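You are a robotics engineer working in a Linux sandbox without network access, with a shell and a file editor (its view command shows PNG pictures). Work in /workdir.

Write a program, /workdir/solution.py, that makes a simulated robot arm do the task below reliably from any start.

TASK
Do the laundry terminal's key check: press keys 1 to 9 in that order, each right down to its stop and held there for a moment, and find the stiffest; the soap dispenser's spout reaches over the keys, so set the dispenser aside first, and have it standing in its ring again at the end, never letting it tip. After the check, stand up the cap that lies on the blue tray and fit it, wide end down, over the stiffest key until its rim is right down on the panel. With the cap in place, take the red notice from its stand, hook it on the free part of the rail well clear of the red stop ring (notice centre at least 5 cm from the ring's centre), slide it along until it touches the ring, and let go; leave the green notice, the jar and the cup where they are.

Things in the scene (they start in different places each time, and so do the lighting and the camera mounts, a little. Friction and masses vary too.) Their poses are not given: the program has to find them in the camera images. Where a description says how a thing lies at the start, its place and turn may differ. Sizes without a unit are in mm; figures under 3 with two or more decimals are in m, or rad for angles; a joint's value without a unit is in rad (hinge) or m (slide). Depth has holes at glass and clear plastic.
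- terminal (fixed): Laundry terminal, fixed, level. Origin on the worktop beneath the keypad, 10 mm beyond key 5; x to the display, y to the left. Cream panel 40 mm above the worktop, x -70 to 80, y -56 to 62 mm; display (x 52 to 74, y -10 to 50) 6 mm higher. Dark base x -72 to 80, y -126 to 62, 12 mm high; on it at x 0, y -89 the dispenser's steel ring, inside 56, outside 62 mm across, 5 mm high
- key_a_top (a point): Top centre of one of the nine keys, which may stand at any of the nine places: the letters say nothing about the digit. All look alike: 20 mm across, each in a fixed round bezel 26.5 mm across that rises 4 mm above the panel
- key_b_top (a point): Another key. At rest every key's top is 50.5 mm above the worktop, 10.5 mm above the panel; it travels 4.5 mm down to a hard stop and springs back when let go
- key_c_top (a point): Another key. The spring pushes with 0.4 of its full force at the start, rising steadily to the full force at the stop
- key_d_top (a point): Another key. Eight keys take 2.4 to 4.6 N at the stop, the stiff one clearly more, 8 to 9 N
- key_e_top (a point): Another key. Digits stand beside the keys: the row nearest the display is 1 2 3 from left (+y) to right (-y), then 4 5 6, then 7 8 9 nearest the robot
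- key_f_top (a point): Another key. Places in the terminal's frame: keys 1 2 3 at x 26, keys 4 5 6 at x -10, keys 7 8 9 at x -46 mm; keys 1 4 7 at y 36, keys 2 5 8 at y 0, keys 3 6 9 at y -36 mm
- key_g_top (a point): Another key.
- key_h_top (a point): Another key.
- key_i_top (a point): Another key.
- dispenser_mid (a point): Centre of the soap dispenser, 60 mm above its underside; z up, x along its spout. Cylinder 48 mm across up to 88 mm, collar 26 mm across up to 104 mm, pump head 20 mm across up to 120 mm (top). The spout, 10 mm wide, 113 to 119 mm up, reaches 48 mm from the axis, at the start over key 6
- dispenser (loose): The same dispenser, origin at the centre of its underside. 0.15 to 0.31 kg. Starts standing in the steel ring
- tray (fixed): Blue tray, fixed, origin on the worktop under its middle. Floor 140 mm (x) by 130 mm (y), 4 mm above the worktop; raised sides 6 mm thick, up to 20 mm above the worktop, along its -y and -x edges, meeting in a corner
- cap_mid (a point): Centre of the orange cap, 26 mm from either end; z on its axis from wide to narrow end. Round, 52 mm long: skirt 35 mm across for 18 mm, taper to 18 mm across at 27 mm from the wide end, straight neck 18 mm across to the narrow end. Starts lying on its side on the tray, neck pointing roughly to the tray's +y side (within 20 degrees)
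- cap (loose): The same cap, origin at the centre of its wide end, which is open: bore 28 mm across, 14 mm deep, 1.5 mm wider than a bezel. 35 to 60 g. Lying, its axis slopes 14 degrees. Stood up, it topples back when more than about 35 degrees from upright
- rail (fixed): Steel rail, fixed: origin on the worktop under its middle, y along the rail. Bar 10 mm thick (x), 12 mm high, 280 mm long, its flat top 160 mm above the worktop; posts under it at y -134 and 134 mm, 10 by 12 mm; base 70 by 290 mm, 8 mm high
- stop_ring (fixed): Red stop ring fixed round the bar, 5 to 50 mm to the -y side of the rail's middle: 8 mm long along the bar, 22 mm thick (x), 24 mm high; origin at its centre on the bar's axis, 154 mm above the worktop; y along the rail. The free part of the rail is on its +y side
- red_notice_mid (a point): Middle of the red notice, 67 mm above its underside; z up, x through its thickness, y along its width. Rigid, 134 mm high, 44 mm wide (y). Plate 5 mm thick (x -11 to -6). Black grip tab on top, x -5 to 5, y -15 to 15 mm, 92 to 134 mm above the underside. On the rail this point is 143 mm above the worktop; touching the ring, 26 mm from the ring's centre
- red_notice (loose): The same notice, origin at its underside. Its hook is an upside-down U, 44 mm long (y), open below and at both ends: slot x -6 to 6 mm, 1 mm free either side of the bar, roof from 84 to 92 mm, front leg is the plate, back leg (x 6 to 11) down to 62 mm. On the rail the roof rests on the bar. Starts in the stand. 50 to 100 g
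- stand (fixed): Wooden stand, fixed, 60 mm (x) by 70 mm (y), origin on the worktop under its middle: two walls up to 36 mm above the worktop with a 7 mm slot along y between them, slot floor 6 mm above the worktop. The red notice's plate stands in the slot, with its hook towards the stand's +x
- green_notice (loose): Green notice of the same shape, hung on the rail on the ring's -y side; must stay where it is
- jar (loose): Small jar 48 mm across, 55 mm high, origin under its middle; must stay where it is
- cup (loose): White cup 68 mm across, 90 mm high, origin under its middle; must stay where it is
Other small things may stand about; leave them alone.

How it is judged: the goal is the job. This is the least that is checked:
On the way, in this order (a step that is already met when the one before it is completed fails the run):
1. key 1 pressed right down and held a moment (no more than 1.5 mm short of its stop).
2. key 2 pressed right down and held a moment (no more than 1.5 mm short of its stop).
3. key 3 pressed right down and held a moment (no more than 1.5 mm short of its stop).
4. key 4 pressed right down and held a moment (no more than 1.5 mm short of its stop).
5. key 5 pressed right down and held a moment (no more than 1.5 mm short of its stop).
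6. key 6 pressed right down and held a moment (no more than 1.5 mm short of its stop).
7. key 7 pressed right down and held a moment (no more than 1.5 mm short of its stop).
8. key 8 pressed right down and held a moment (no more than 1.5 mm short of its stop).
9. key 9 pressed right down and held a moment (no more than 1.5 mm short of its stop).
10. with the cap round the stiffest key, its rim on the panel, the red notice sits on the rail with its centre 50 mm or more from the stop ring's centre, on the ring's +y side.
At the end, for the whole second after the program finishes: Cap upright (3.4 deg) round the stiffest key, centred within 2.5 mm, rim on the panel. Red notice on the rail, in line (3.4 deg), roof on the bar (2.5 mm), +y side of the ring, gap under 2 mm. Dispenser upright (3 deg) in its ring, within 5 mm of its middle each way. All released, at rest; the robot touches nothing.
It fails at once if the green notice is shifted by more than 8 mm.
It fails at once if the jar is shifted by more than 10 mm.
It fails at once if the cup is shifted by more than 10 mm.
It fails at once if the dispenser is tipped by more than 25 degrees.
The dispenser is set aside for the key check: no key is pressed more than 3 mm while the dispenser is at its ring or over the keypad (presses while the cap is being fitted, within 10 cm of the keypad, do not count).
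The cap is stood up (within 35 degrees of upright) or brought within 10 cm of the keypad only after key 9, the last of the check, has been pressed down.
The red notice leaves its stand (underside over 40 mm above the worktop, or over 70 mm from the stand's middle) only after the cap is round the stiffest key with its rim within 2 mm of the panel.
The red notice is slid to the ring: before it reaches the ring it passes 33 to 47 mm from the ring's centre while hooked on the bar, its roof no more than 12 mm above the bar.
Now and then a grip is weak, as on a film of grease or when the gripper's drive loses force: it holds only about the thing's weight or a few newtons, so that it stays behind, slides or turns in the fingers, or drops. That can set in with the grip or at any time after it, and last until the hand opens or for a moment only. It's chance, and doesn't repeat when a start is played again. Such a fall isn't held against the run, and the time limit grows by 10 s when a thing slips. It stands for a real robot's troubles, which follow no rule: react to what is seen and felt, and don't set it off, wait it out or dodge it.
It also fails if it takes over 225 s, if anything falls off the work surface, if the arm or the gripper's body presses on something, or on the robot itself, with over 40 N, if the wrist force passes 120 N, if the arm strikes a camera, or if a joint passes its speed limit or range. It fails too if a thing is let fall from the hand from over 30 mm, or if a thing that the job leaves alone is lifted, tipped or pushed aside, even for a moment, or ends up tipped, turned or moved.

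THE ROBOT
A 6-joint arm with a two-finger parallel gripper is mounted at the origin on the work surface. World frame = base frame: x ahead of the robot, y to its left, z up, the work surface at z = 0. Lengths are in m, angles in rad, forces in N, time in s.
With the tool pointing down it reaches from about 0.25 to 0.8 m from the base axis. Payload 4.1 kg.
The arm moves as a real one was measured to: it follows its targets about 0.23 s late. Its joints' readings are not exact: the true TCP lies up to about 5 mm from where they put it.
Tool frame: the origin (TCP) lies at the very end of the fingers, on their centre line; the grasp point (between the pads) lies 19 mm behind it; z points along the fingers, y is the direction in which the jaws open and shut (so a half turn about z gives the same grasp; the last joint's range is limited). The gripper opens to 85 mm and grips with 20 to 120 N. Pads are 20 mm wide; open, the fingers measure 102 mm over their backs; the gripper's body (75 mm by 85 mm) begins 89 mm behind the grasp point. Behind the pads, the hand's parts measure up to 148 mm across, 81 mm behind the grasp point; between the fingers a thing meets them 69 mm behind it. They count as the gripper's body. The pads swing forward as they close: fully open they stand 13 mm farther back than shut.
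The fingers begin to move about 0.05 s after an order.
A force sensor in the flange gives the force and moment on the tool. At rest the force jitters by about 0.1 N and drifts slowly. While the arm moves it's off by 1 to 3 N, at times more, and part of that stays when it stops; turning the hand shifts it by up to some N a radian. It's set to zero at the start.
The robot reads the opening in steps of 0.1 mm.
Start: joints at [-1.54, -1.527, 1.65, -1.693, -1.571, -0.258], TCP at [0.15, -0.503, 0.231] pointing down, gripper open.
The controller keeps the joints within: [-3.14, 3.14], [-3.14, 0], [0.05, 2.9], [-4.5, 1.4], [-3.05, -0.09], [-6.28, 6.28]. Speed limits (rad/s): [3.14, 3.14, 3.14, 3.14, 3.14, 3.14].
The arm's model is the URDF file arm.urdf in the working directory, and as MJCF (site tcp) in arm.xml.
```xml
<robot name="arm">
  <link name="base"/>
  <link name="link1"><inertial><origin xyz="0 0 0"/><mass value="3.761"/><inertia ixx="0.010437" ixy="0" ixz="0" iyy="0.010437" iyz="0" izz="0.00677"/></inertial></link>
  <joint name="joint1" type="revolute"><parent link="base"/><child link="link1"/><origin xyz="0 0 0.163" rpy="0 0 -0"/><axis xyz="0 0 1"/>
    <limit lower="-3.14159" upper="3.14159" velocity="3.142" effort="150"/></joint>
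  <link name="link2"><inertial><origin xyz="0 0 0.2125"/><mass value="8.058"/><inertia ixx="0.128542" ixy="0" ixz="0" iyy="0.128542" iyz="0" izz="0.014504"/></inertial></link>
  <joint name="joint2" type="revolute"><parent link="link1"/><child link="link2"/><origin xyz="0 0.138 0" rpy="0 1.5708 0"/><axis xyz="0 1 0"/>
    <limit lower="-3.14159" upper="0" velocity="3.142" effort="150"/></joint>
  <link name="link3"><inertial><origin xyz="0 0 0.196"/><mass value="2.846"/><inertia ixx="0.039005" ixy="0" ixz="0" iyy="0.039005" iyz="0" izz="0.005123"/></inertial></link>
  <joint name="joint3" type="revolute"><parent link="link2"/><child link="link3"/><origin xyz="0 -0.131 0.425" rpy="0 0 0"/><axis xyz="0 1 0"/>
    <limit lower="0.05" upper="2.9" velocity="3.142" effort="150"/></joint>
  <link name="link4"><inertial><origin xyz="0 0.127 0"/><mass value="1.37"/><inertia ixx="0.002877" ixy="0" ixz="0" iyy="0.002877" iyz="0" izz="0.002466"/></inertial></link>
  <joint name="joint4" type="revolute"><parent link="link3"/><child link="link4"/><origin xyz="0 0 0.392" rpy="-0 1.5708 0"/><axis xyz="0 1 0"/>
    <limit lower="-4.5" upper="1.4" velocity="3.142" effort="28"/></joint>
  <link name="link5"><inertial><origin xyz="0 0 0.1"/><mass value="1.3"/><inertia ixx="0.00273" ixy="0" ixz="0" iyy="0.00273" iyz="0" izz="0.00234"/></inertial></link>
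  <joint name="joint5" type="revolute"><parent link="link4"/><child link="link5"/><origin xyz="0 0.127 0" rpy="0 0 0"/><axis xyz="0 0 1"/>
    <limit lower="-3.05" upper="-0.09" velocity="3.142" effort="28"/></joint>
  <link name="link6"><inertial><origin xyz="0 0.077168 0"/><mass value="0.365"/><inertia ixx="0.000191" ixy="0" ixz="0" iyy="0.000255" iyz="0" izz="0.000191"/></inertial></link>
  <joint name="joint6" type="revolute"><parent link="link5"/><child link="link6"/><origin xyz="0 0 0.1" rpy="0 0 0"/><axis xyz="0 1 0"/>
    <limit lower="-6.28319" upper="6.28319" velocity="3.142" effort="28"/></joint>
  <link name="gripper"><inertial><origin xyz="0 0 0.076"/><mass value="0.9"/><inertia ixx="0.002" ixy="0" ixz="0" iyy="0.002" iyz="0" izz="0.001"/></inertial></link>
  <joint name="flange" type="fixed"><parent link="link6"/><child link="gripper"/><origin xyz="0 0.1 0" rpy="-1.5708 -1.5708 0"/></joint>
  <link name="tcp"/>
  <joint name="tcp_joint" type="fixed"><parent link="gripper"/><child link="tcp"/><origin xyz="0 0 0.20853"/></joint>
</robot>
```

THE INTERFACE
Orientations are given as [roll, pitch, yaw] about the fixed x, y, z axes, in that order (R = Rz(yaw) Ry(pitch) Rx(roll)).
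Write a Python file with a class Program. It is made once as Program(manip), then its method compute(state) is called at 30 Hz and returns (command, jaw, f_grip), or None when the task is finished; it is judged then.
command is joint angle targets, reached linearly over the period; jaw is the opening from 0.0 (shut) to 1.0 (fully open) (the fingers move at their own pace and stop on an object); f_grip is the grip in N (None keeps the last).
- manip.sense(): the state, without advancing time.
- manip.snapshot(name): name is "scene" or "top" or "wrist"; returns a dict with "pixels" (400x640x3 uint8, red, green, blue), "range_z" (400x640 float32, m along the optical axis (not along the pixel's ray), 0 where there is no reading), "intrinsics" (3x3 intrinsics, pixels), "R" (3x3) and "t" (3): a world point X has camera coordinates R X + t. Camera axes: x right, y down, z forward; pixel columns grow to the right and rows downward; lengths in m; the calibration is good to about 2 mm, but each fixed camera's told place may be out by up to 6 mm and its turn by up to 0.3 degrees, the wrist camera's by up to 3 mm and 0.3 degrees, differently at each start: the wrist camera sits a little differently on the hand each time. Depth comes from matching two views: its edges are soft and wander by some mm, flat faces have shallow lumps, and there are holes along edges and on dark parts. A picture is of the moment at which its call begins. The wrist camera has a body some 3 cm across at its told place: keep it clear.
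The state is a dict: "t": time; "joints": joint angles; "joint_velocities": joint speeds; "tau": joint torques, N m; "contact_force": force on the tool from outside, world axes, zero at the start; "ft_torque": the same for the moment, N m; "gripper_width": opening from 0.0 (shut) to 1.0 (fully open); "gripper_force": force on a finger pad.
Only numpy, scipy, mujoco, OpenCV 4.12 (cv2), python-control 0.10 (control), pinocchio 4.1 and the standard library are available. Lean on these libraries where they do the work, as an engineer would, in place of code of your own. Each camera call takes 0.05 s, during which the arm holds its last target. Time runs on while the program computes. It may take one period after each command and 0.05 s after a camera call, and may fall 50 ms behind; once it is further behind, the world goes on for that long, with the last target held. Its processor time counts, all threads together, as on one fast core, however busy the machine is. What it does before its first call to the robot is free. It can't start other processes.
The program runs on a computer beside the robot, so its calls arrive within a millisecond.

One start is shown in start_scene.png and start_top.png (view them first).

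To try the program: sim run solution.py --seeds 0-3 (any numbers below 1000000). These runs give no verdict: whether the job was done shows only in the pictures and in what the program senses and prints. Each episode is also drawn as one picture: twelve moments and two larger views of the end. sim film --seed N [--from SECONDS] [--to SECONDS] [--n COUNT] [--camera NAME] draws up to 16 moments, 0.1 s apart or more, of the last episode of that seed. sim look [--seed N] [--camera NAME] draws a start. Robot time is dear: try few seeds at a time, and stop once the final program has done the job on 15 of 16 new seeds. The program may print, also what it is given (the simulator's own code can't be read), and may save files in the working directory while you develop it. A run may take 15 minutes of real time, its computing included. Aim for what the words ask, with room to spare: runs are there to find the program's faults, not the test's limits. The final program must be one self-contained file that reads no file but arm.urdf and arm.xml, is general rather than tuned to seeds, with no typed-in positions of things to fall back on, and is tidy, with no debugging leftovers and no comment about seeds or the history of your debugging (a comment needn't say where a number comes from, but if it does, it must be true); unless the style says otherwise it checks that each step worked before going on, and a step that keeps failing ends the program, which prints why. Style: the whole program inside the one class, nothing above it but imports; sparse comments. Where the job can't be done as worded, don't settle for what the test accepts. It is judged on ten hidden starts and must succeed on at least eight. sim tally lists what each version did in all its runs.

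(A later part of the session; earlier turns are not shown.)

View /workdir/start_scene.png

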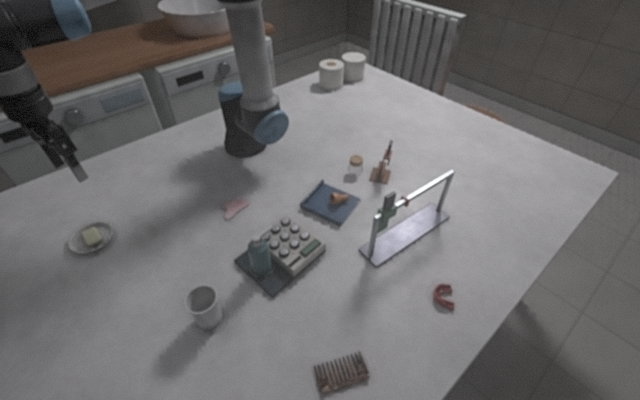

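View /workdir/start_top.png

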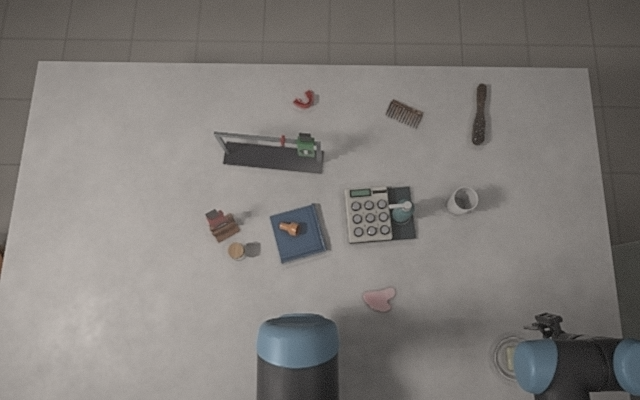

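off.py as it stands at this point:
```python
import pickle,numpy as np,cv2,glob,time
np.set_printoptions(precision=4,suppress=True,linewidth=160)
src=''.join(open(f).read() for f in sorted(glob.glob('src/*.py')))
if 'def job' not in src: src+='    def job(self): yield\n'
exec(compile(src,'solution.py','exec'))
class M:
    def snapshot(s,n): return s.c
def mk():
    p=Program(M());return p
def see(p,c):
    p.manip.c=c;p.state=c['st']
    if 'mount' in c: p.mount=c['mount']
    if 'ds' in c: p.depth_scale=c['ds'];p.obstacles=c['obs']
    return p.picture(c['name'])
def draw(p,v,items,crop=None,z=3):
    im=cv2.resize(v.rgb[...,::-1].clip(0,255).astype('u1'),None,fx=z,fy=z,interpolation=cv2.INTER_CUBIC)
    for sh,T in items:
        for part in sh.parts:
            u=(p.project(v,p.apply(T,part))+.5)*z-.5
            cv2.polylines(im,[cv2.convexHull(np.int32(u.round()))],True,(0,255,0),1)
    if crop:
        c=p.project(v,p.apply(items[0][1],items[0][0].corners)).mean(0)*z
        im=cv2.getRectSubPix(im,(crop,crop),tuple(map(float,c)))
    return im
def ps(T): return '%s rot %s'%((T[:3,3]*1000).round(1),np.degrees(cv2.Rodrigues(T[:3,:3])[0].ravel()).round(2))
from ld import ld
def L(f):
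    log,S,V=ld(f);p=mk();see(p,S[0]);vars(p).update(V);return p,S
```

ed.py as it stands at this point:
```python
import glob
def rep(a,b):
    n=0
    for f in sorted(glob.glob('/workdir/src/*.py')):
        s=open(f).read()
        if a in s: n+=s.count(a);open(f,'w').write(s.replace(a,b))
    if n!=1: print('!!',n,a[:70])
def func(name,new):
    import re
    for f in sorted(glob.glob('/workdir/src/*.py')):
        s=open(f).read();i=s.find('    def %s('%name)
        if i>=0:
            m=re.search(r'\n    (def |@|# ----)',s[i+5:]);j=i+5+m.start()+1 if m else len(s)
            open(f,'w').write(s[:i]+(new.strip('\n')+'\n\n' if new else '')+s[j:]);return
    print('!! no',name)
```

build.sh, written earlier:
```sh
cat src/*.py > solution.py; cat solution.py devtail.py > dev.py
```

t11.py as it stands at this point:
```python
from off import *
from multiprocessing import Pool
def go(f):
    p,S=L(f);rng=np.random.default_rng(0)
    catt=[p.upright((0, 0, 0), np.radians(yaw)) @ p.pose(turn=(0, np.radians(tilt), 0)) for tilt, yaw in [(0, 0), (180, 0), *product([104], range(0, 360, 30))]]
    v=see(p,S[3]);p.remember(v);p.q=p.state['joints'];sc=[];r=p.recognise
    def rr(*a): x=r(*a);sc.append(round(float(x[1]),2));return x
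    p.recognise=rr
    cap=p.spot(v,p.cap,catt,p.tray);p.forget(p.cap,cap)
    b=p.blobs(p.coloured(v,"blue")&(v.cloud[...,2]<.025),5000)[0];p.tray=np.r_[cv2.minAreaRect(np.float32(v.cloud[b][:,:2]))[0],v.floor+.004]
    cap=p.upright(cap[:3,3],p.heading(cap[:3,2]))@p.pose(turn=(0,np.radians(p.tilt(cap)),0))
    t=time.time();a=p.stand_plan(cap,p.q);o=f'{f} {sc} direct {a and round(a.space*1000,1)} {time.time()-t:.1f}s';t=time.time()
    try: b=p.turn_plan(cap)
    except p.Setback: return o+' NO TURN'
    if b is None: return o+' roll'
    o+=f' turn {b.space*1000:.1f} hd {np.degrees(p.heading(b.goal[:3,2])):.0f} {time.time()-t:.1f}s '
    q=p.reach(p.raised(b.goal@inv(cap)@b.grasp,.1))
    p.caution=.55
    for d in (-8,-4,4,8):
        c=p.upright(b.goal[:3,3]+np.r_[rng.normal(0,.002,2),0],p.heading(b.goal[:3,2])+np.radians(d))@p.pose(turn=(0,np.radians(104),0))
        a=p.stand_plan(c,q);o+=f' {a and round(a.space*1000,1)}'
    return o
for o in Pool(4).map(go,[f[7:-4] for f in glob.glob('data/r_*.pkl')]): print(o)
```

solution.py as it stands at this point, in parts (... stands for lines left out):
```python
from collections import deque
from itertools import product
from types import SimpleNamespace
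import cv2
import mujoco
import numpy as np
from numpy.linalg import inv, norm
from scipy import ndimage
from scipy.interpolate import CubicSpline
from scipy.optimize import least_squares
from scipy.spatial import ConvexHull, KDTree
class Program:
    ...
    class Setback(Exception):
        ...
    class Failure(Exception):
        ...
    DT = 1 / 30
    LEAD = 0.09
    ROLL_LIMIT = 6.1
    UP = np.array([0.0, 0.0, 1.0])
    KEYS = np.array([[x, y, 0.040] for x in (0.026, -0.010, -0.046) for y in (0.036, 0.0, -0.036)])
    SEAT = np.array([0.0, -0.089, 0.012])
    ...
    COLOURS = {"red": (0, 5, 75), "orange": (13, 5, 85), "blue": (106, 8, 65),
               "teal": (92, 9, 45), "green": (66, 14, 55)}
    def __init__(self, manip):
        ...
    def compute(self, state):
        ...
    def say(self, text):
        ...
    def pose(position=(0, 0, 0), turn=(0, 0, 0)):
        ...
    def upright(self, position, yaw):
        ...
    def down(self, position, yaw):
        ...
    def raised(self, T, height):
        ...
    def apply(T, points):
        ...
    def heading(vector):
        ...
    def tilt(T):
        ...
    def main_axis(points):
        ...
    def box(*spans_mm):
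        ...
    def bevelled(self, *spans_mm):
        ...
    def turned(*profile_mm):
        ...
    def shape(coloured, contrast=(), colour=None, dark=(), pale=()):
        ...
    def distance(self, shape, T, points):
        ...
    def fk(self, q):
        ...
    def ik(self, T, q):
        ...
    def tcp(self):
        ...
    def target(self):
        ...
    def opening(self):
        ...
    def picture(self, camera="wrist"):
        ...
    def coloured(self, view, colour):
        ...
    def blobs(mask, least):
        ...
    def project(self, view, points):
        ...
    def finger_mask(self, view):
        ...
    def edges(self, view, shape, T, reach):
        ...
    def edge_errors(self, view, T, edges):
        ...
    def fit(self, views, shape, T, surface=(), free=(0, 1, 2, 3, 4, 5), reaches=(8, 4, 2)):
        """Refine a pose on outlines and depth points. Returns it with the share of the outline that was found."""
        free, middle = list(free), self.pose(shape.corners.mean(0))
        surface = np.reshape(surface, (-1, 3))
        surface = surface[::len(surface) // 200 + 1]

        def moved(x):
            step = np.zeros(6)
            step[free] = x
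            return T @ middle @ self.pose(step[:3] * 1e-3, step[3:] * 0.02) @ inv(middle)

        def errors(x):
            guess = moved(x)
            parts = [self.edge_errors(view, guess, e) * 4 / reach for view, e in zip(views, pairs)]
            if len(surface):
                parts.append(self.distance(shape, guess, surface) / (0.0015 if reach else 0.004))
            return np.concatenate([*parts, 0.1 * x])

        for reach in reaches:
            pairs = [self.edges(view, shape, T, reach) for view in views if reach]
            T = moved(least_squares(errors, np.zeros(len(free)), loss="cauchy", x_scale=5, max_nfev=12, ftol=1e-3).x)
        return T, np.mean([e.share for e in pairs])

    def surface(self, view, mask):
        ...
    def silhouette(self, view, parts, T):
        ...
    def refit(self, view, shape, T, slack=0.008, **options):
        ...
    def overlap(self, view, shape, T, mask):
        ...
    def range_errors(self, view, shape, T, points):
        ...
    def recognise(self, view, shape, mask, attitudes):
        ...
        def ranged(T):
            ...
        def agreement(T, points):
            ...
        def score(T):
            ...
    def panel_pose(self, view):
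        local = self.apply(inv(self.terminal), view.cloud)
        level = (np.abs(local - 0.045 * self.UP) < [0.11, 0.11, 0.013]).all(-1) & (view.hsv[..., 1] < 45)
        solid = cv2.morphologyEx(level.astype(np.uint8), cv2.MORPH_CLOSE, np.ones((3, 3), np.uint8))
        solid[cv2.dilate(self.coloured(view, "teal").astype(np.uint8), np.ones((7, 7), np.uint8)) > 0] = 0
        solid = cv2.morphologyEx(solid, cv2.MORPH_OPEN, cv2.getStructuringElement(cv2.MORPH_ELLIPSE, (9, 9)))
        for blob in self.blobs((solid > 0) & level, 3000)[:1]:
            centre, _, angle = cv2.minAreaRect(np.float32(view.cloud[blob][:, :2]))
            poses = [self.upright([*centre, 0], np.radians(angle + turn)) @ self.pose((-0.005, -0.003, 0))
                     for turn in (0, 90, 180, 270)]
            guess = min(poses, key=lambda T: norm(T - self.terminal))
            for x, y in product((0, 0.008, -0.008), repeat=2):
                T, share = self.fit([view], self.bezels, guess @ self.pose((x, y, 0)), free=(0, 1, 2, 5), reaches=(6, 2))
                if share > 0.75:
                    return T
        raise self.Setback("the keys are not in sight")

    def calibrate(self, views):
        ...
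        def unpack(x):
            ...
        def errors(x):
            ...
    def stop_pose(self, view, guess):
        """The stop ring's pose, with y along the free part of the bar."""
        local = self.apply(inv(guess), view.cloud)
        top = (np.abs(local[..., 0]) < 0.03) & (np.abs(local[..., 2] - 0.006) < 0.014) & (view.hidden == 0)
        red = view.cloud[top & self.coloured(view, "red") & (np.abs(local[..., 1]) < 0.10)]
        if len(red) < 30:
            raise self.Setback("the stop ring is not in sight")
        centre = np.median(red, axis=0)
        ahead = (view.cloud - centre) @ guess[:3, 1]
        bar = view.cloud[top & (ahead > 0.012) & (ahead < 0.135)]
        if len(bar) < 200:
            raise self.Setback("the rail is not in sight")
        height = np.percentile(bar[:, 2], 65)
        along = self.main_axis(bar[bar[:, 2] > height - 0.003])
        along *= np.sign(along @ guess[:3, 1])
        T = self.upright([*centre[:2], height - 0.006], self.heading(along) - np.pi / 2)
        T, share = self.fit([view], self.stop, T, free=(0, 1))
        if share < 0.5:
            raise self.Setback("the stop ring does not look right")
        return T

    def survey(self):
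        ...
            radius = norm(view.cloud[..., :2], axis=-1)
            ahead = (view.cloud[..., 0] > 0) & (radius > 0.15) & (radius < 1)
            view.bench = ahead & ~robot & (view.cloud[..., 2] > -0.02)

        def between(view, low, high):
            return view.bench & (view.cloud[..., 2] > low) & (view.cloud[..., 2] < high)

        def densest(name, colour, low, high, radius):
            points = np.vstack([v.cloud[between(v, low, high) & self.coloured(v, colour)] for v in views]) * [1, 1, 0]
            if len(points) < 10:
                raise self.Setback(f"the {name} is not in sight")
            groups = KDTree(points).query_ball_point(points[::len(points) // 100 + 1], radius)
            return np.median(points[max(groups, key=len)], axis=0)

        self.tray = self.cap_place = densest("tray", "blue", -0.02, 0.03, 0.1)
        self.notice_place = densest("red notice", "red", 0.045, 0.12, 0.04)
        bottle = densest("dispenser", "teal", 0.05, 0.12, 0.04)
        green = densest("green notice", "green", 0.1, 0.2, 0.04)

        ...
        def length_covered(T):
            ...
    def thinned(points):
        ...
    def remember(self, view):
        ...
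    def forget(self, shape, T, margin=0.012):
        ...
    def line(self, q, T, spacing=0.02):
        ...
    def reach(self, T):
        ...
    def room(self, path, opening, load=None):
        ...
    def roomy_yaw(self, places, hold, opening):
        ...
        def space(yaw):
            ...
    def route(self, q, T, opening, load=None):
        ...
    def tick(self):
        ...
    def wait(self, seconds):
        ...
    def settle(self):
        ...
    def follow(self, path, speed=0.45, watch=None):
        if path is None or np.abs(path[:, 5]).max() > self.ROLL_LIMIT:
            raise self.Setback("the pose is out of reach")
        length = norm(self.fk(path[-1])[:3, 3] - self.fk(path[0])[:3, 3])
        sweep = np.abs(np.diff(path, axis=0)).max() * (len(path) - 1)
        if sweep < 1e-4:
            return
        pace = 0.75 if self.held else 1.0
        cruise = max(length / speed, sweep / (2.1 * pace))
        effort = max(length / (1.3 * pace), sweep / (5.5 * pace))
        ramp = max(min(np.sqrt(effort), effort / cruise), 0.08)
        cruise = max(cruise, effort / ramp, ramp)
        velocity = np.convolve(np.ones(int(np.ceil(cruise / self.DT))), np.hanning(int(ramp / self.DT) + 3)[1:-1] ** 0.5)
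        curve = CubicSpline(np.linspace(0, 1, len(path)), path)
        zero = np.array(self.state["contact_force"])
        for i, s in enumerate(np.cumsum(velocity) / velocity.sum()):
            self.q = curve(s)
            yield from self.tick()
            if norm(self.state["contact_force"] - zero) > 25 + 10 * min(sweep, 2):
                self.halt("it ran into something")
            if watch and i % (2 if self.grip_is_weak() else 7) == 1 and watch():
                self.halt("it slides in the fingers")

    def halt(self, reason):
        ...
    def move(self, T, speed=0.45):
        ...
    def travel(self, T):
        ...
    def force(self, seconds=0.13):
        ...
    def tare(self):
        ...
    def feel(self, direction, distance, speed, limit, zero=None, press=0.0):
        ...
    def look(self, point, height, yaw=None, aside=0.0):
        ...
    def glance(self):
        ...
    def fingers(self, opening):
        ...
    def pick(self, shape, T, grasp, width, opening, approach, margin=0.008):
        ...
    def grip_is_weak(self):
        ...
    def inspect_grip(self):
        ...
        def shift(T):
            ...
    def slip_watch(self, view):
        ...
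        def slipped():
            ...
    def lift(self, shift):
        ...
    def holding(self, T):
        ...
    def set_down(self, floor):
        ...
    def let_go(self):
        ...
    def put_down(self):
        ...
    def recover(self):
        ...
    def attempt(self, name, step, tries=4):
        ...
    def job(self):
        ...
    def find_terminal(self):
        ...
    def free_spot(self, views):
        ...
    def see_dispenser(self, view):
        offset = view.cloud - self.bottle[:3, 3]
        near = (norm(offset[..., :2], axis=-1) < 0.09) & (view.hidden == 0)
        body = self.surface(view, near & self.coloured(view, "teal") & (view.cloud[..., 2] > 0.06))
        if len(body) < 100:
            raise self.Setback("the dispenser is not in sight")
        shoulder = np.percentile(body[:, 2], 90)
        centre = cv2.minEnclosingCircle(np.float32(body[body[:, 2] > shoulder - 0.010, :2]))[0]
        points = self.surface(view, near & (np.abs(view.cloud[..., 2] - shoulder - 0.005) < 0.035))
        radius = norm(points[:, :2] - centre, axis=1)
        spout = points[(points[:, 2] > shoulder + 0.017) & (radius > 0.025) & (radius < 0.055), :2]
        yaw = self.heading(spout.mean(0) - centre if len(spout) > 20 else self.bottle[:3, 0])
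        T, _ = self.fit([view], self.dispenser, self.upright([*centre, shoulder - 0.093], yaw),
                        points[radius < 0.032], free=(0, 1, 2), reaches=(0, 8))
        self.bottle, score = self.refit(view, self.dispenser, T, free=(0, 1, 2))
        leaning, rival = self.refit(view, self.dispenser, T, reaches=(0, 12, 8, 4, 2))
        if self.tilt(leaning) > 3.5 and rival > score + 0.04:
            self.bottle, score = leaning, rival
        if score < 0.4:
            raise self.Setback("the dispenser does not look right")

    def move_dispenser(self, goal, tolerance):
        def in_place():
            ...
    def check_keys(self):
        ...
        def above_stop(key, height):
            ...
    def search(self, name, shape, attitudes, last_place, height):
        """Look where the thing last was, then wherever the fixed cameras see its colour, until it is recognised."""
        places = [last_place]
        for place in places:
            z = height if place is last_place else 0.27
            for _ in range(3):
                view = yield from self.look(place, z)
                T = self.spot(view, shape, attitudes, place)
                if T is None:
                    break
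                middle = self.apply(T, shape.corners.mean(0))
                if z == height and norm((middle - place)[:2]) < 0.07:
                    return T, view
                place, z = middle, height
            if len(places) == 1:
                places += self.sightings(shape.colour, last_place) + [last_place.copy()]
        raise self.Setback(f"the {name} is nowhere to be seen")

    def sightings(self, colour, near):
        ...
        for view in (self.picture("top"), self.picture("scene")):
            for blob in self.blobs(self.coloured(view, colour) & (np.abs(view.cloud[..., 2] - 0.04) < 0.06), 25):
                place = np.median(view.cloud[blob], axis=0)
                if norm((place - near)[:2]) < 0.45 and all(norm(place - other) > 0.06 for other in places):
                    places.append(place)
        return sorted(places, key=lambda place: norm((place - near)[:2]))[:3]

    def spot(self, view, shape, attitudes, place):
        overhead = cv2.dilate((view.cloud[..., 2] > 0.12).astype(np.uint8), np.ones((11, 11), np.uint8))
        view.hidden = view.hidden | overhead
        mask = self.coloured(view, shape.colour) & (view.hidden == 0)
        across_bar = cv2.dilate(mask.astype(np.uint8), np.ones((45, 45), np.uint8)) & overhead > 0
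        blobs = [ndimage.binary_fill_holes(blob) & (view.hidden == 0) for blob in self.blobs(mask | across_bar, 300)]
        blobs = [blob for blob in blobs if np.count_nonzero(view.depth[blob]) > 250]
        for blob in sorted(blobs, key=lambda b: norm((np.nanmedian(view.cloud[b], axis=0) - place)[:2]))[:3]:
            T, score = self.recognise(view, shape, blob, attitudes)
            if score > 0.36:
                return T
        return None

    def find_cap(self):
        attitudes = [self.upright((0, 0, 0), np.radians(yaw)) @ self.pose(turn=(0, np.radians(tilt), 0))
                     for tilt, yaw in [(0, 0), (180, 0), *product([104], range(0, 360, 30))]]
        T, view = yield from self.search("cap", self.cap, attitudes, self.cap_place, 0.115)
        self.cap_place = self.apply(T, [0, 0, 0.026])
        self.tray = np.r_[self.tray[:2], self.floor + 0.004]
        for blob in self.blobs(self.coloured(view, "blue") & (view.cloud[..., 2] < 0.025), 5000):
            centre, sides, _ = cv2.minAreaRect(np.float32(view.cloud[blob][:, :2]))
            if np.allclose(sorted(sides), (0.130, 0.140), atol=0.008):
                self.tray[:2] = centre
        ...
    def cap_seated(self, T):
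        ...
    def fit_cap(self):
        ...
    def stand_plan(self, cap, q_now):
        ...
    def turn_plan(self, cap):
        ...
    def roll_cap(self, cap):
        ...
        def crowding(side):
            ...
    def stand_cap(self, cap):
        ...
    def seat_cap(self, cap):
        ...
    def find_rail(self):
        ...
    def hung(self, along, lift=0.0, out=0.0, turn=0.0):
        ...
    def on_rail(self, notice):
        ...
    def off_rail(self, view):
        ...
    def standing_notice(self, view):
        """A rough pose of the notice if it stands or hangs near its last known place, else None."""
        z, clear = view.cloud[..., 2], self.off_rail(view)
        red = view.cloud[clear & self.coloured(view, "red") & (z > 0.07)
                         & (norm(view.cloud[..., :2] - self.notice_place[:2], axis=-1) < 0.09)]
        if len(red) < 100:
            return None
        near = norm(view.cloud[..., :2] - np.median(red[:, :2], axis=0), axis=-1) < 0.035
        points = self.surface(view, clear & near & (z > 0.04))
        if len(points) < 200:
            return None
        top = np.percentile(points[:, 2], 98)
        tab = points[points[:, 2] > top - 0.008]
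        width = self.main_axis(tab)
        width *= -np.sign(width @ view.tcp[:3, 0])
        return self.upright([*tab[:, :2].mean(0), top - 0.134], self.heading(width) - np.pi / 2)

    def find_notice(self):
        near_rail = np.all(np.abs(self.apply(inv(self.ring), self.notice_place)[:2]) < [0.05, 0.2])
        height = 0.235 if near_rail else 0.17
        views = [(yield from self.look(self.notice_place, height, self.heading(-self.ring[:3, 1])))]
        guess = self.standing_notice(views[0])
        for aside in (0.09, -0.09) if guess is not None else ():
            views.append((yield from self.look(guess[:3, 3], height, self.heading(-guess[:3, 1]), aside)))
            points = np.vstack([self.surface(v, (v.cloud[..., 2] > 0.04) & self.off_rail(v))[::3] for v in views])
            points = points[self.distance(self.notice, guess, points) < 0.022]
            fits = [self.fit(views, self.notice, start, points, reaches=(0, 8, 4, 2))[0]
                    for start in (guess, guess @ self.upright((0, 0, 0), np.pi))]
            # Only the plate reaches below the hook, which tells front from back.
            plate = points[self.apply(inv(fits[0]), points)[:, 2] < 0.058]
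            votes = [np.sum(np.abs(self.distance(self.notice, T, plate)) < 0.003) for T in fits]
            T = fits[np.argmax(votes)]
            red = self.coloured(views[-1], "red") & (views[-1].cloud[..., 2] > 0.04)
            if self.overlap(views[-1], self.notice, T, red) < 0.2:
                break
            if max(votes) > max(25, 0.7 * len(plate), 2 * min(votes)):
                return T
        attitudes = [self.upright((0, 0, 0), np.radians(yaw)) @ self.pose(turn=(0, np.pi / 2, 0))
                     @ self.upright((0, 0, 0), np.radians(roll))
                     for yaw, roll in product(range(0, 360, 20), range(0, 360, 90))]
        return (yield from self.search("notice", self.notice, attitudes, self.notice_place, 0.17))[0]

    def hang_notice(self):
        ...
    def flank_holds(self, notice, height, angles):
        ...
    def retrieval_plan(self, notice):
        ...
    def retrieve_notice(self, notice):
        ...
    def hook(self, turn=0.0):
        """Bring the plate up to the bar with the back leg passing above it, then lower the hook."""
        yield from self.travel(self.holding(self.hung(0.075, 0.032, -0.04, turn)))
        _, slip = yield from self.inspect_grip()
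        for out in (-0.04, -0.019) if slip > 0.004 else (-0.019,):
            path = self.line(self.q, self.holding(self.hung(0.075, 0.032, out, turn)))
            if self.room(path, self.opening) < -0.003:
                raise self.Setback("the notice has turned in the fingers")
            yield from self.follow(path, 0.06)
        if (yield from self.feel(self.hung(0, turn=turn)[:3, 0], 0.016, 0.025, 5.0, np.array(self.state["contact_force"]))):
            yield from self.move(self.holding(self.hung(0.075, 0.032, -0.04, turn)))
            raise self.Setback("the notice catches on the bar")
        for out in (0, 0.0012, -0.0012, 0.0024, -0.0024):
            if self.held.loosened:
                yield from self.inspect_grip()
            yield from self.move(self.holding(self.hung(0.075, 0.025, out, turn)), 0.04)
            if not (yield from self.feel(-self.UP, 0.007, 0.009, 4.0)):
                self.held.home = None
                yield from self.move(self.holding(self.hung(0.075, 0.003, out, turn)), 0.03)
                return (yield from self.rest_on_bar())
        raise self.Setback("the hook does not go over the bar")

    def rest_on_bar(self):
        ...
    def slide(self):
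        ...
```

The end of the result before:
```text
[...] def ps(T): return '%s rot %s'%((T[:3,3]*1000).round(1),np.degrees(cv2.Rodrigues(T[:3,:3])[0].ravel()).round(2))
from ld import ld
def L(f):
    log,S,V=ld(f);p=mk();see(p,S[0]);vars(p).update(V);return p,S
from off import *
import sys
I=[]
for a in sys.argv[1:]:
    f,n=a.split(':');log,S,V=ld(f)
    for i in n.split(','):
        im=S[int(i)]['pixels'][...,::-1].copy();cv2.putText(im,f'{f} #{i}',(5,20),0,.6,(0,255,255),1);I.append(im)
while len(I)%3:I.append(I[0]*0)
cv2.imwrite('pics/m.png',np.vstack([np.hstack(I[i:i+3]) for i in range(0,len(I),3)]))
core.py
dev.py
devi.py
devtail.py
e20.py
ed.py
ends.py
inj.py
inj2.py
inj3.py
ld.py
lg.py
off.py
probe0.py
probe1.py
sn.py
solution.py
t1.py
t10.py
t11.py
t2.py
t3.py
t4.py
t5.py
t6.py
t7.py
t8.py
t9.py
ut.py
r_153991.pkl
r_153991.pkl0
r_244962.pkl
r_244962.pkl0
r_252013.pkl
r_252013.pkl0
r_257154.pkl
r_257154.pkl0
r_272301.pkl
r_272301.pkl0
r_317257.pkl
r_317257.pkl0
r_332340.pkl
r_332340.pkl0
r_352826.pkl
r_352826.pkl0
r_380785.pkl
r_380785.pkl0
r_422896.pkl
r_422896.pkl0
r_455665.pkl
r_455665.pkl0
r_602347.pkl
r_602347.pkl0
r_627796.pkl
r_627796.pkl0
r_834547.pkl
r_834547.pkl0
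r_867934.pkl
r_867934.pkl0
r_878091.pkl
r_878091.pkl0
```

```bash
cd /workdir && cat dev.py > devi.py && cat >> devi.py <<'EOF'
    def attempt(s,name,step,tries=4):
        return (yield from Base.attempt(s,name,step,1 if 'cap' in name else tries))
EOF
sim run devi.py --seeds 301
```

```text
seed 301: ran (108.17 s, 1.54 s of it while the program computed)
  peaks (forces smoothed over 0.04 s; joint_speed as a share of its limit): {'wrist_N': 19.86, 'joint_speed': 0.65}
  printed:
    [  6.7 s] #5 mount [ 0.8 -1.  -0.1] r[-0.2 -0.1 -0. ] term [ 444.2 -304.8   -0.6] r[ 0.2  0.  10.1]
    [  7.7 s] #6 bottle [ -0.1 -88.7  11.9] r[-0.1  0.1 90.6]
    [ 10.9 s] #7 grip d [-0.4  0.5 -0.7] r[0. 0. 0.] w 44.8 f 61
    [ 14.2 s] #8 grip d [-0.1  0.1  0.1] r[-0.   0.7  0. ] w 44.8 f 61
    [ 16.2 s] #8 feel True 2.8 of 6.0
    [ 17.5 s] #9 setting the dispenser aside: the dispenser is not in sight
    [ 18.3 s] #10 setting the dispenser aside: the dispenser does not look right
    [ 19.4 s] #11 bottle [-150.2  -94.3    0. ] r[-0.1  0.1 96. ]
    [ 19.4 s] #11 the dispenser stands 150.7 mm from the middle of its ring
    [ 45.1 s] #11 key forces [1.8 2.8 7.3 2.7 3.5 3.  4.1 2.8 3.2] N, the stiffest is key 3
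    [ 48.7 s] #13 recog [564.2 134.7  23.4] tilt 104.5 hd -86 score 0.75
    [ 53.0 s] #14 grip d [ 0.3 -0.8 -1.4] r[0. 0. 0.] w 14.2 f 40
    [ 56.6 s] #15 grip d [-0.1  0.1 -0.1] r[0. 0. 0.] w 14.2 f 40
    [ 58.5 s] #15 feel True 1.8 of 6.0
    [ 61.6 s] #16 recog [538.   95.6   2.4] tilt 1.1 hd -133 score 0.49
    [ 65.1 s] #17 grip d [-0.   0.3 -0.1] r[0. 0. 0.] w 14.8 f 39
    [ 67.9 s] #18 grip d [0.3 0.1 0. ] r[0. 0. 0.] w 14.8 f 39
    [ 70.6 s] #18 feel True 6.0 of 8.0
    [ 72.0 s] #19 recog [ 476.7 -335.4   38.5] tilt 1.1 hd -179 score 0.65
    [ 72.0 s] #19 seat miss [ 0.4  0.3 -0. ] mountz 0.7
    [ 72.0 s] #19 the cap is seated, off by [ 0.4  0.3 -0. ] mm and 1.1 degrees
    [ 74.0 s] #20 bottle [-148.7  -93.8   -0. ] r[ -0.1   0.2 122.2]
    [ 77.7 s] #21 grip d [-0.2  0.8 -0.3] r[0. 0. 0.] w 44.7 f 61
    [ 81.1 s] #22 grip d [-0.2 -0.2 -0.1] r[0. 0. 0.] w 44.7 f 61
    [ 82.8 s] #22 feel True 2.6 of 6.0
    [ 84.1 s] #23 bottle [  0.9 -88.   12.4] r[-0.2  0.  25.1]
    [ 84.1 s] #23 the dispenser stands 1.4 mm from the middle of its ring
    [ 86.7 s] #24 ring [685.2  40.7 152. ] r[ 0.   0.  -2.8]
    [ 87.6 s] #25 ring [684.4  40.6 152. ] r[ 0.   0.  -2.3]
    [ 90.2 s] #27 on_rail? [-142.2  201.8  -71.1] r[-0.1  3.9  0. ]
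    [ 93.7 s] #28 grip d [0.9 0.7 0.7] r[0. 0. 0.] w 7.6 f 50
    [ 94.9 s] #28 on_rail? [-142.2  201.8  -71.1] r[-0.1  3.9  0. ]
    [ 96.7 s] #29 grip d [-0.4  0.4 -0.1] r[0. 0. 0.] w 7.6 f 50
    [ 98.1 s] #29 feel False 15.9 of 16.0
    [ 99.9 s] #29 feel False 7.1 of 7.0
    [101.9 s] #29 feel True 2.9 of 7.0
    [102.0 s] #30 grip d [ 0.2 -0.2 -0.3] r[0. 0. 0.] w 7.6 f 50
    [102.0 s] #30 on_rail? [ 0.2 48.8 -0.2] r[ 0. -0.  0.]
    [105.5 s] #30 feel True 4.0 of 9.0
    [106.8 s] #31 on_rail? [ 0.4 -0.3 -0.3] r[-0.  -0.1 -0.5]
    [106.8 s] #31 the notice hangs against the ring, measured gap -0.3 mm
    [106.8 s] #31 done
    data/r_134019.pkl 32 snaps; wall 212 in snaps 28 compute 4.2
seed 301 drawn, picture: /workdir/pics/film_59_301.png
1 run
```

```bash
cd /workdir && cat > t12.py <<'EOF'
from off import *
p,S=L('134019')
I=[]
for i,c in ((9,'teal'),(10,'teal'),(20,'teal'),(23,'teal'),(13,'orange'),(16,'orange')):
    v=see(p,S[i]);m=p.coloured(v,c)
    im=v.rgb[...,::-1].clip(0,255).astype('u1').copy();a=im.copy()
    a[m]=(0,255,0)
    z=cv2.applyColorMap((np.nan_to_num(v.cloud[...,2])/0.15*255).clip(0,255).astype('u1'),cv2.COLORMAP_JET);z[v.depth==0]=0
    I.append(np.hstack([im,a,z]))
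    h=p.COLOURS[c][0];w=(np.abs(v.hsv[...,0].astype(int)-h)<14)&(v.hsv[...,1]>25)
    print(i,p.white,np.percentile(v.hsv[w],[5,25,50,75,95],axis=0).T.tolist())
cv2.imwrite('pics/m.png',cv2.resize(np.vstack(I),None,fx=.8,fy=.8))
EOF
python t12.py
```

View /workdir/pics/m.png

```text
9 [0.9757 1.0091 1.0161] [[94.0, 99.0, 100.0, 102.0, 105.0], [26.0, 30.0, 32.0, 36.0, 40.0], [36.0, 51.0, 60.0, 66.0, 110.0]]
10 [0.9757 1.0091 1.0161] [[94.0, 99.0, 100.0, 102.0, 105.0], [26.0, 30.0, 33.0, 38.0, 43.0], [37.0, 50.0, 59.0, 64.0, 105.0]]
20 [0.9757 1.0091 1.0161] [[93.0, 99.0, 100.0, 102.0, 105.0], [26.0, 29.0, 33.0, 36.0, 43.0], [37.0, 49.0, 59.0, 65.0, 107.0]]
23 [0.9757 1.0091 1.0161] [[92.0, 93.0, 95.0, 101.0, 103.0], [26.0, 28.0, 30.0, 42.0, 51.0], [62.0, 68.0, 77.0, 98.0, 106.0]]
13 [0.9757 1.0091 1.0161] [[7.0, 12.0, 13.0, 13.0, 14.0], [46.0, 102.0, 121.0, 128.0, 130.0], [76.0, 102.0, 119.0, 131.0, 139.0]]
16 [0.9757 1.0091 1.0161] [[0.0, 7.0, 10.0, 11.0, 12.0], [43.0, 74.0, 87.0, 97.0, 127.0], [60.0, 87.0, 110.0, 126.0, 142.0]]
```

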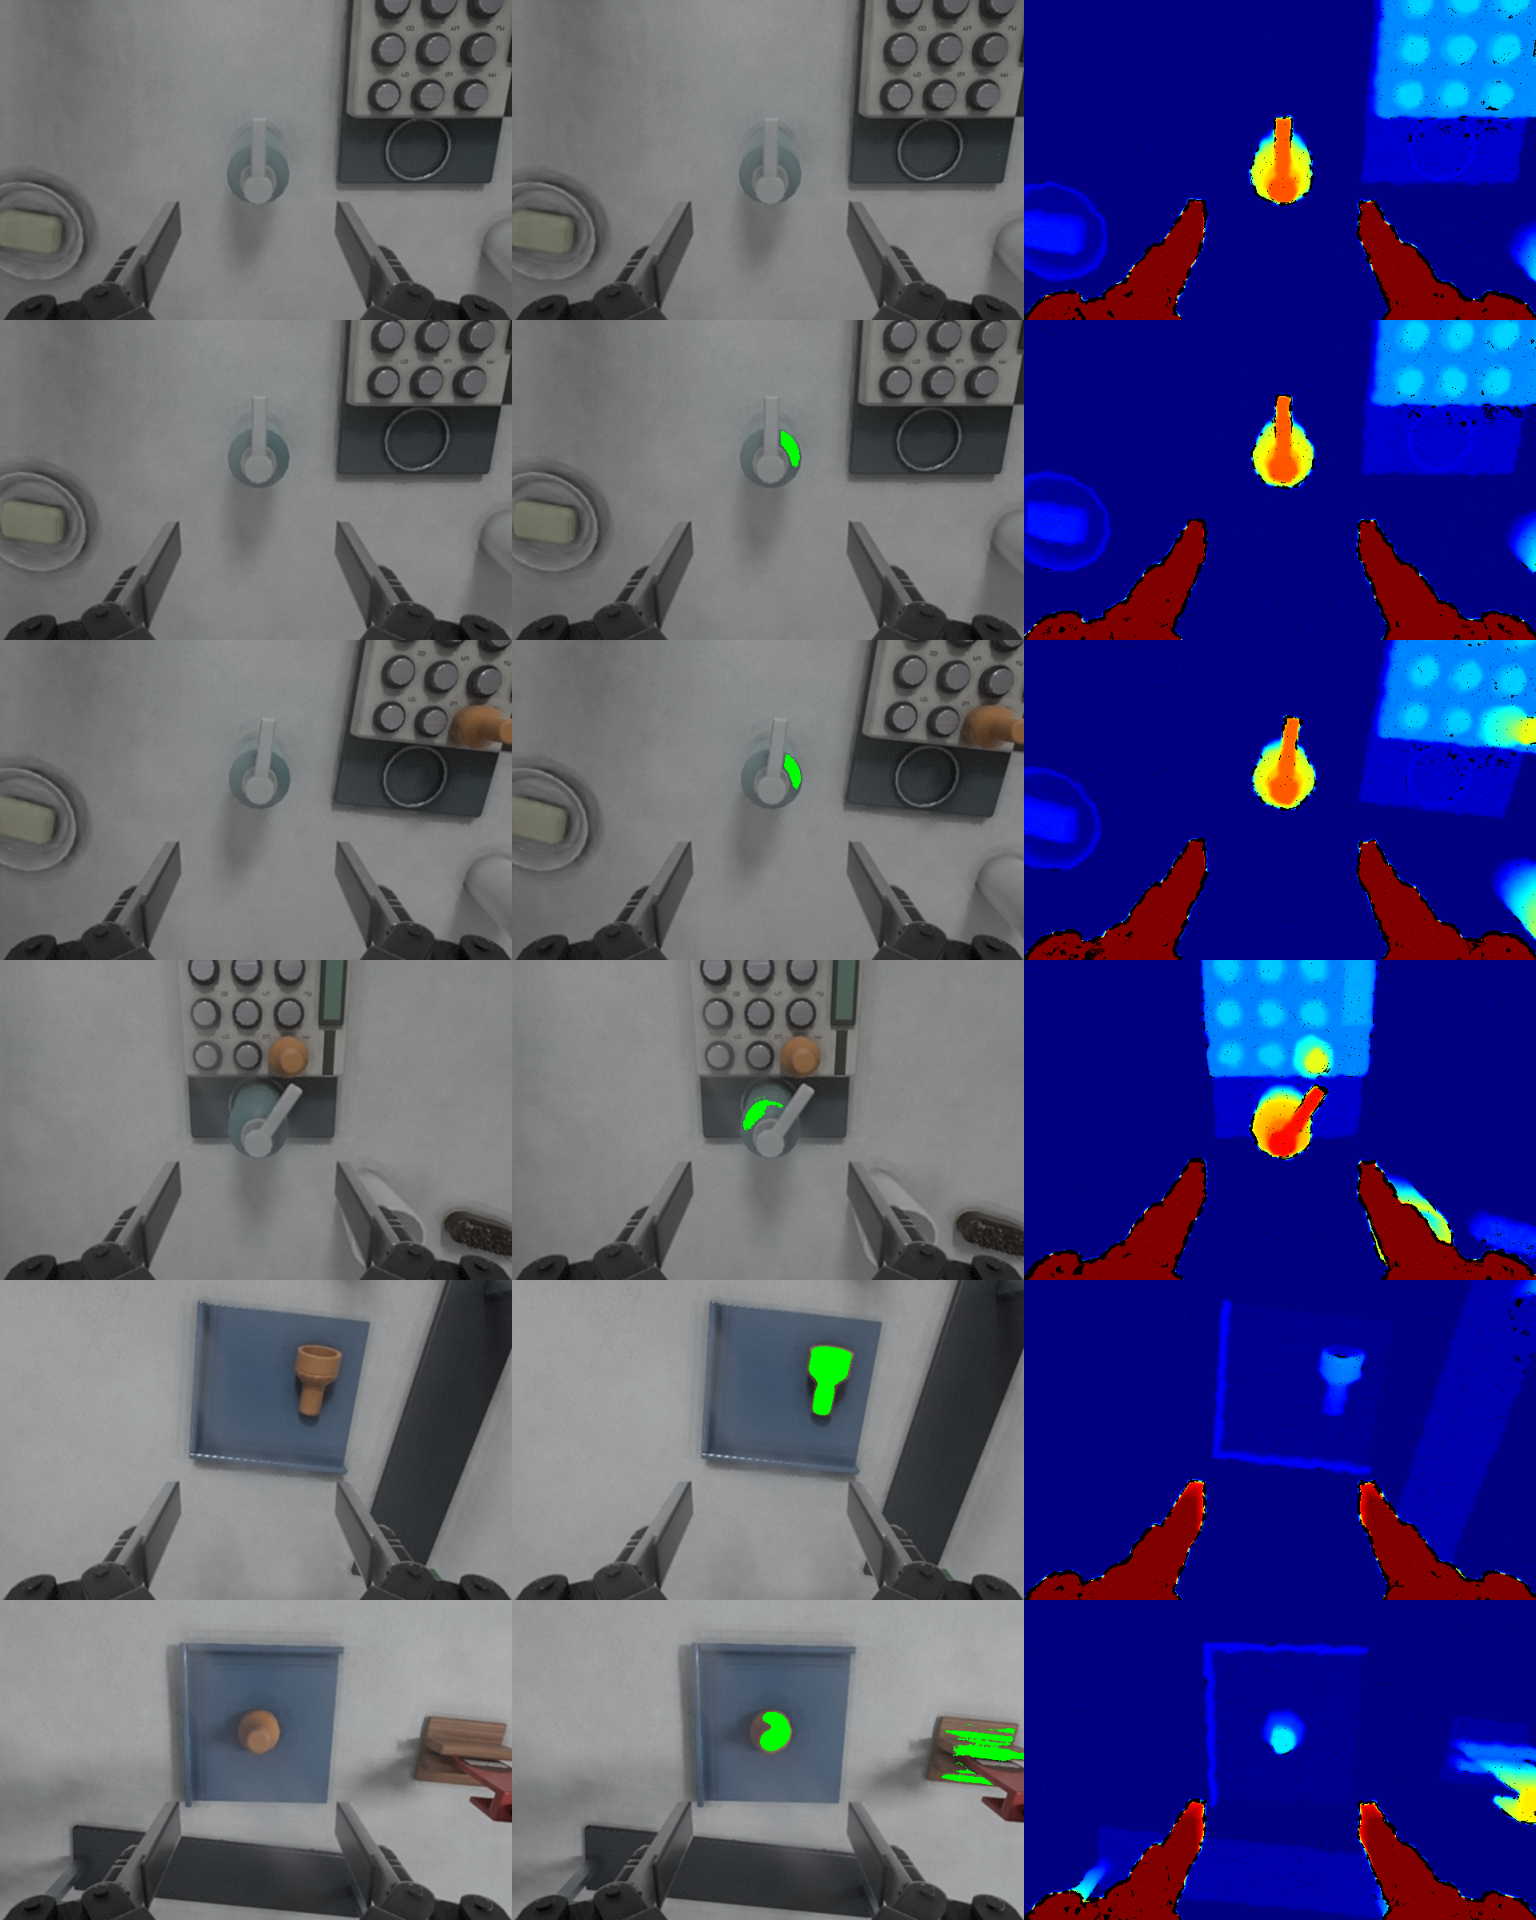

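```bash
cd /workdir && cat > e21.py <<'EOF'
from ed import *
func('coloured','''
    def coloured(self, view, colour, faint=False):
        """Pixels of a colour. `faint` also admits those that a smear on the lens has washed out."""
        hue, tolerance, saturation = self.COLOURS[colour]
        if faint:
            tolerance, saturation = tolerance + 4, saturation * 0.45
        h, s, v = cv2.split(view.hsv)
        return (np.abs((h.astype(np.int16) - hue + 90) % 180 - 90) <= tolerance) & (s > saturation) & (v > 25)

    @staticmethod
    def densest(points, radius):
        groups = KDTree(points[:, :2]).query_ball_point(points[::len(points) // 100 + 1, :2], radius)
        return points[max(groups, key=len)]
''')
rep('''        def densest(name, colour, low, high, radius):
            points = np.vstack([v.cloud[between(v, low, high) & self.coloured(v, colour)] for v in views]) * [1, 1, 0]
            if len(points) < 10:
                raise self.Setback(f"the {name} is not in sight")
            groups = KDTree(points).query_ball_point(points[::len(points) // 100 + 1], radius)
            return np.median(points[max(groups, key=len)], axis=0)
''','''        def locate(name, colour, low, high, radius):
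            for faint in (False, True):
                points = np.vstack([v.cloud[between(v, low, high) & self.coloured(v, colour, faint)] for v in views])
                if len(points) >= 10:
                    return np.median(self.densest(points, radius), axis=0) * [1, 1, 0]
            raise self.Setback(f"the {name} is not in sight")
''')
for n in ('tray','red notice','dispenser','green notice'): rep('densest("%s"'%n,'locate("%s"'%n)
rep('self.coloured(view, "red") & (np.abs(local[..., 1])','self.coloured(view, "red", faint=True) & (np.abs(local[..., 1])')
rep('clear & self.coloured(view, "red") &','clear & self.coloured(view, "red", faint=True) &')
rep('self.coloured(views[-1], "red")','self.coloured(views[-1], "red", faint=True)')
rep('''        offset = view.cloud - self.bottle[:3, 3]
        near = (norm(offset[..., :2], axis=-1) < 0.09) & (view.hidden == 0)
        body = self.surface(view, near & self.coloured(view, "teal") & (view.cloud[..., 2] > 0.06))
        if len(body) < 100:
            raise self.Setback("the dispenser is not in sight")
        shoulder = np.percentile(body[:, 2], 90)
        centre = cv2.minEnclosingCircle(np.float32(body[body[:, 2] > shoulder - 0.010, :2]))[0]
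        points = self.surface(view, near & (np.abs(view.cloud[..., 2] - shoulder - 0.005) < 0.035))
        radius = norm(points[:, :2] - centre, axis=1)
        spout = points[(points[:, 2] > shoulder + 0.017) & (radius > 0.025) & (radius < 0.055), :2]
''','''        near = (norm(view.cloud[..., :2] - self.bottle[:2, 3], axis=-1) < 0.08) & (view.hidden == 0)
        points = self.surface(view, near & (np.abs(view.cloud[..., 2] - 0.11) < 0.038))
        if len(points) < 500:
            raise self.Setback("the dispenser is not in sight")
        body = self.densest(points[::4], 0.026)
        centre, top = body[:, :2].mean(0), np.percentile(body[:, 2], 92)
        radius = norm(points[:, :2] - centre, axis=1)
        spout = points[(points[:, 2] > top - 0.012) & (radius > 0.025) & (radius < 0.055), :2]
''')
rep('''        yaw = self.heading(spout.mean(0) - centre if len(spout) > 20 else self.bottle[:3, 0])
        T, _ = self.fit([view], self.dispenser, self.upright([*centre, shoulder - 0.093], yaw),
                        points[radius < 0.032], free=(0, 1, 2), reaches=(0, 8))
''','''        T = self.pose([*centre, top - 0.12])
        for reach in (0, 8):
            T = self.upright(T[:3, 3], self.heading(spout.mean(0) - T[:2, 3] if len(spout) > 20 else self.bottle[:3, 0]))
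            T, _ = self.fit([view], self.dispenser, T, points[radius < 0.032], free=(0, 1, 2), reaches=(reach,))
''')
func('spot','''
    def spot(self, view, shape, attitudes, place):
        overhead = cv2.dilate((view.cloud[..., 2] > 0.12).astype(np.uint8), np.ones((11, 11), np.uint8))
        view.hidden = view.hidden | overhead
        best = None, 0.36
        for faint in (False, True):
            mask = self.coloured(view, shape.colour, faint) & (view.hidden == 0)
            if faint:
                mask = ndimage.binary_opening(mask, iterations=2)
            across_bar = cv2.dilate(mask.astype(np.uint8), np.ones((45, 45), np.uint8)) & overhead > 0
            blobs = [ndimage.binary_fill_holes(b) & (view.hidden == 0) for b in self.blobs(mask | across_bar, 300)]
            blobs = [blob for blob in blobs if np.count_nonzero(view.depth[blob]) > 250]
            for blob in sorted(blobs, key=lambda b: norm((np.nanmedian(view.cloud[b], axis=0) - place)[:2]))[:3]:
                best = max(best, self.recognise(view, shape, blob, attitudes), key=lambda result: result[1])
                if best[1] > 0.55:
                    return best[0]
        return best[0]
''')
rep('''        places = [last_place]
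        for place in places:
            z = height if place is last_place else 0.27
            for _ in range(3):
                view = yield from self.look(place, z)
''','''        looks = [(last_place, height, 0.0), (last_place, height, 0.06)]
        for i, (place, z, aside) in enumerate(looks):
            for _ in range(3):
                view = yield from self.look(place, z, aside=aside)
''')
rep('''            if len(places) == 1:
                places += self.sightings(shape.colour, last_place) + [last_place.copy()]
''','''            if i == 1:
                looks += [(other, 0.27, 0.0) for other in self.sightings(shape.colour, last_place)]
                looks += [(last_place, 0.27, -0.06)]
''')
rep('''                T, share = self.fit([view], self.bezels, guess @ self.pose((x, y, 0)), free=(0, 1, 2, 5), reaches=(6, 2))
''','''                start = guess @ self.pose((x, y, 0))
                T, share = self.fit([view], self.bezels, start, free=(0, 1, 2, 5), reaches=(6, 2))
''')
rep('''        velocity = np.convolve(np.ones(int(np.ceil(cruise / self.DT))), np.hanning(int(ramp / self.DT) + 3)[1:-1] ** 0.5)
''','''        smoothing = np.hanning(int(ramp / self.DT) + 3)[1:-1] ** 0.5
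        velocity = np.convolve(np.ones(int(np.ceil(cruise / self.DT))), smoothing)
''')
rep('''        if (yield from self.feel(self.hung(0, turn=turn)[:3, 0], 0.016, 0.025, 5.0, np.array(self.state["contact_force"]))):
''','''        zero = np.array(self.state["contact_force"])
        if (yield from self.feel(self.hung(0, turn=turn)[:3, 0], 0.016, 0.025, 5.0, zero)):
''')
rep('''            T = self.upright(T[:3, 3], self.heading(spout.mean(0) - T[:2, 3] if len(spout) > 20 else self.bottle[:3, 0]))
''','''            ahead = spout.mean(0) - T[:2, 3] if len(spout) > 20 else self.bottle[:3, 0]
            T = self.upright(T[:3, 3], self.heading(ahead))
''')
rep('return T, np.mean([e.share for e in pairs])','return T, min((e.share for e in pairs), default=0)')
EOF
python e21.py; sh build.sh; awk 'length>120{print FILENAME": "$0}' src/*.py; cat ld.py; cat inj3.py | head -50; cat t10.py; ls old | grep 'pkl$'; python -c "
from ld import ld
import glob
for f in sorted(glob.glob('data/r_*.pkl')):
    log,S,V=ld(f[7:-4]);print(f,len(S),[ [l['w'] for l in log if l['t']<s['st']['t']][-1:] and [l['w'] for l in log if l['t']<s['st']['t']][-1][1:4] for s in S][5:14:2])
" | cut -c1-260
```

```text
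import pickle
def ld(f):
    f=f'data/r_{f}.pkl';log,S,V=pickle.load(open(f,'rb'))
    if isinstance(S,int): S=sum((pickle.load(open(f+str(i),'rb')) for i in range(0,S,20)),[])
    return log,S,V

Dev=Program
class Program(Dev):
    def job(s):
        s.survey()
        v=yield from s.look(s.terminal[:3,3],.27,s.heading(s.terminal[:3,0])-1.4);a=s.terminal;s.terminal=s.panel_pose(v);s.say('term err '+ps(inv(a)@s.terminal))
        s.cap_place=s.tray
        s.capT=yield from s.find_cap()
        v=s.picture();b=v.cloud[s.blobs(s.coloured(v,'blue')&(v.depth>0),100)[0]];r=cv2.minAreaRect(np.float32(b[:,:2]));s.say('tray err %s size %s ring %s'%(r[0]-s.tray[:2],np.round(r[1],3),ps(s.ring)))
from off import *
p,S=L('54120');ims=[]
att=[p.upright((0, 0, 0), np.radians(yaw)) @ p.pose(turn=(0, np.radians(tilt), 0))@ p.upright((0, 0, 0), np.radians(roll)) for yaw, (tilt, roll) in product(range(0, 360, 20), [(90, 180), (90, 0), (90, 90), (90, 270)])]
catt=[p.upright((0, 0, 0), np.radians(yaw)) @ p.pose(turn=(0, np.radians(tilt), 0)) for tilt, yaw in [(0, 0), (180, 0), *product([104], range(0, 360, 30))]]
def tap(p):
    r=p.recognise
    def rr(*a):
        t=time.time();x=r(*a);print('[%.2f %.1fs]'%(x[1],time.time()-t),end=' ');return x
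    p.recognise=rr
for f,i in (('54120',18),('54120',22),('646203',17),('646203',19),('646203',36),('473417',15),('473417',16),('54120',21)):
    p,S=L(f);v=see(p,S[i]);p.remember(v);p.q=p.state['joints'];p.floor=v.floor;tap(p)
    N=p.spot(v,p.notice,att,v.tcp[:3,3])
    if N is None: print();ims.append(cv2.resize(S[i]['pixels'][...,::-1],(450,450)));continue
    print(N[2],end=' ');ims.append(draw(p,v,[(p.notice,N)],450,2))
    for h in (0,.02,.04): p.forget(p.notice,p.raised(N,h),.009)
    try: q=p.retrieval_plan(N);print(q.width,q.pull,q.turn,q.grasp[2])
    except p.Setback as e: print(e)
cv2.imwrite('pics/m.png',np.vstack([np.hstack(ims[:4]),np.hstack(ims[4:])]))
for f,I in (('636429',(6,9,12,13,16,19,22)),('452627',(10,13,16,19)),('925574',(10,13,16,19))):
    p,S=L(f);tap(p)
    for i in I:
        v=see(p,S[i]);T=p.spot(v,p.cap,catt,v.tcp[:3,3]);print(T is not None and (T[:3,3],p.tilt(T).round(1)))
r_452627.pkl
r_473417.pkl
r_54120.pkl
r_636429.pkl
r_646203.pkl
r_925574.pkl
data/r_134019.pkl 32 [['attempt', 'attempt', 'find_terminal'], ['attempt', 'attempt', 'move_dispenser'], ['attempt', 'attempt', 'move_dispenser'], ['attempt', 'attempt', 'move_dispenser'], ['attempt', 'attempt', 'fit_cap']]
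data/r_153991.pkl 5 []
data/r_244962.pkl 5 []
data/r_252013.pkl 5 []
data/r_257154.pkl 5 []
data/r_272301.pkl 5 []
data/r_317257.pkl 5 []
data/r_332340.pkl 5 []
data/r_352826.pkl 5 []
data/r_380785.pkl 5 []
data/r_422896.pkl 5 []
data/r_455665.pkl 5 []
data/r_602347.pkl 5 []
data/r_627796.pkl 7 [['find_cap', 'search', 'look']]
data/r_834547.pkl 5 []
data/r_867934.pkl 5 []
data/r_878091.pkl 5 []
```

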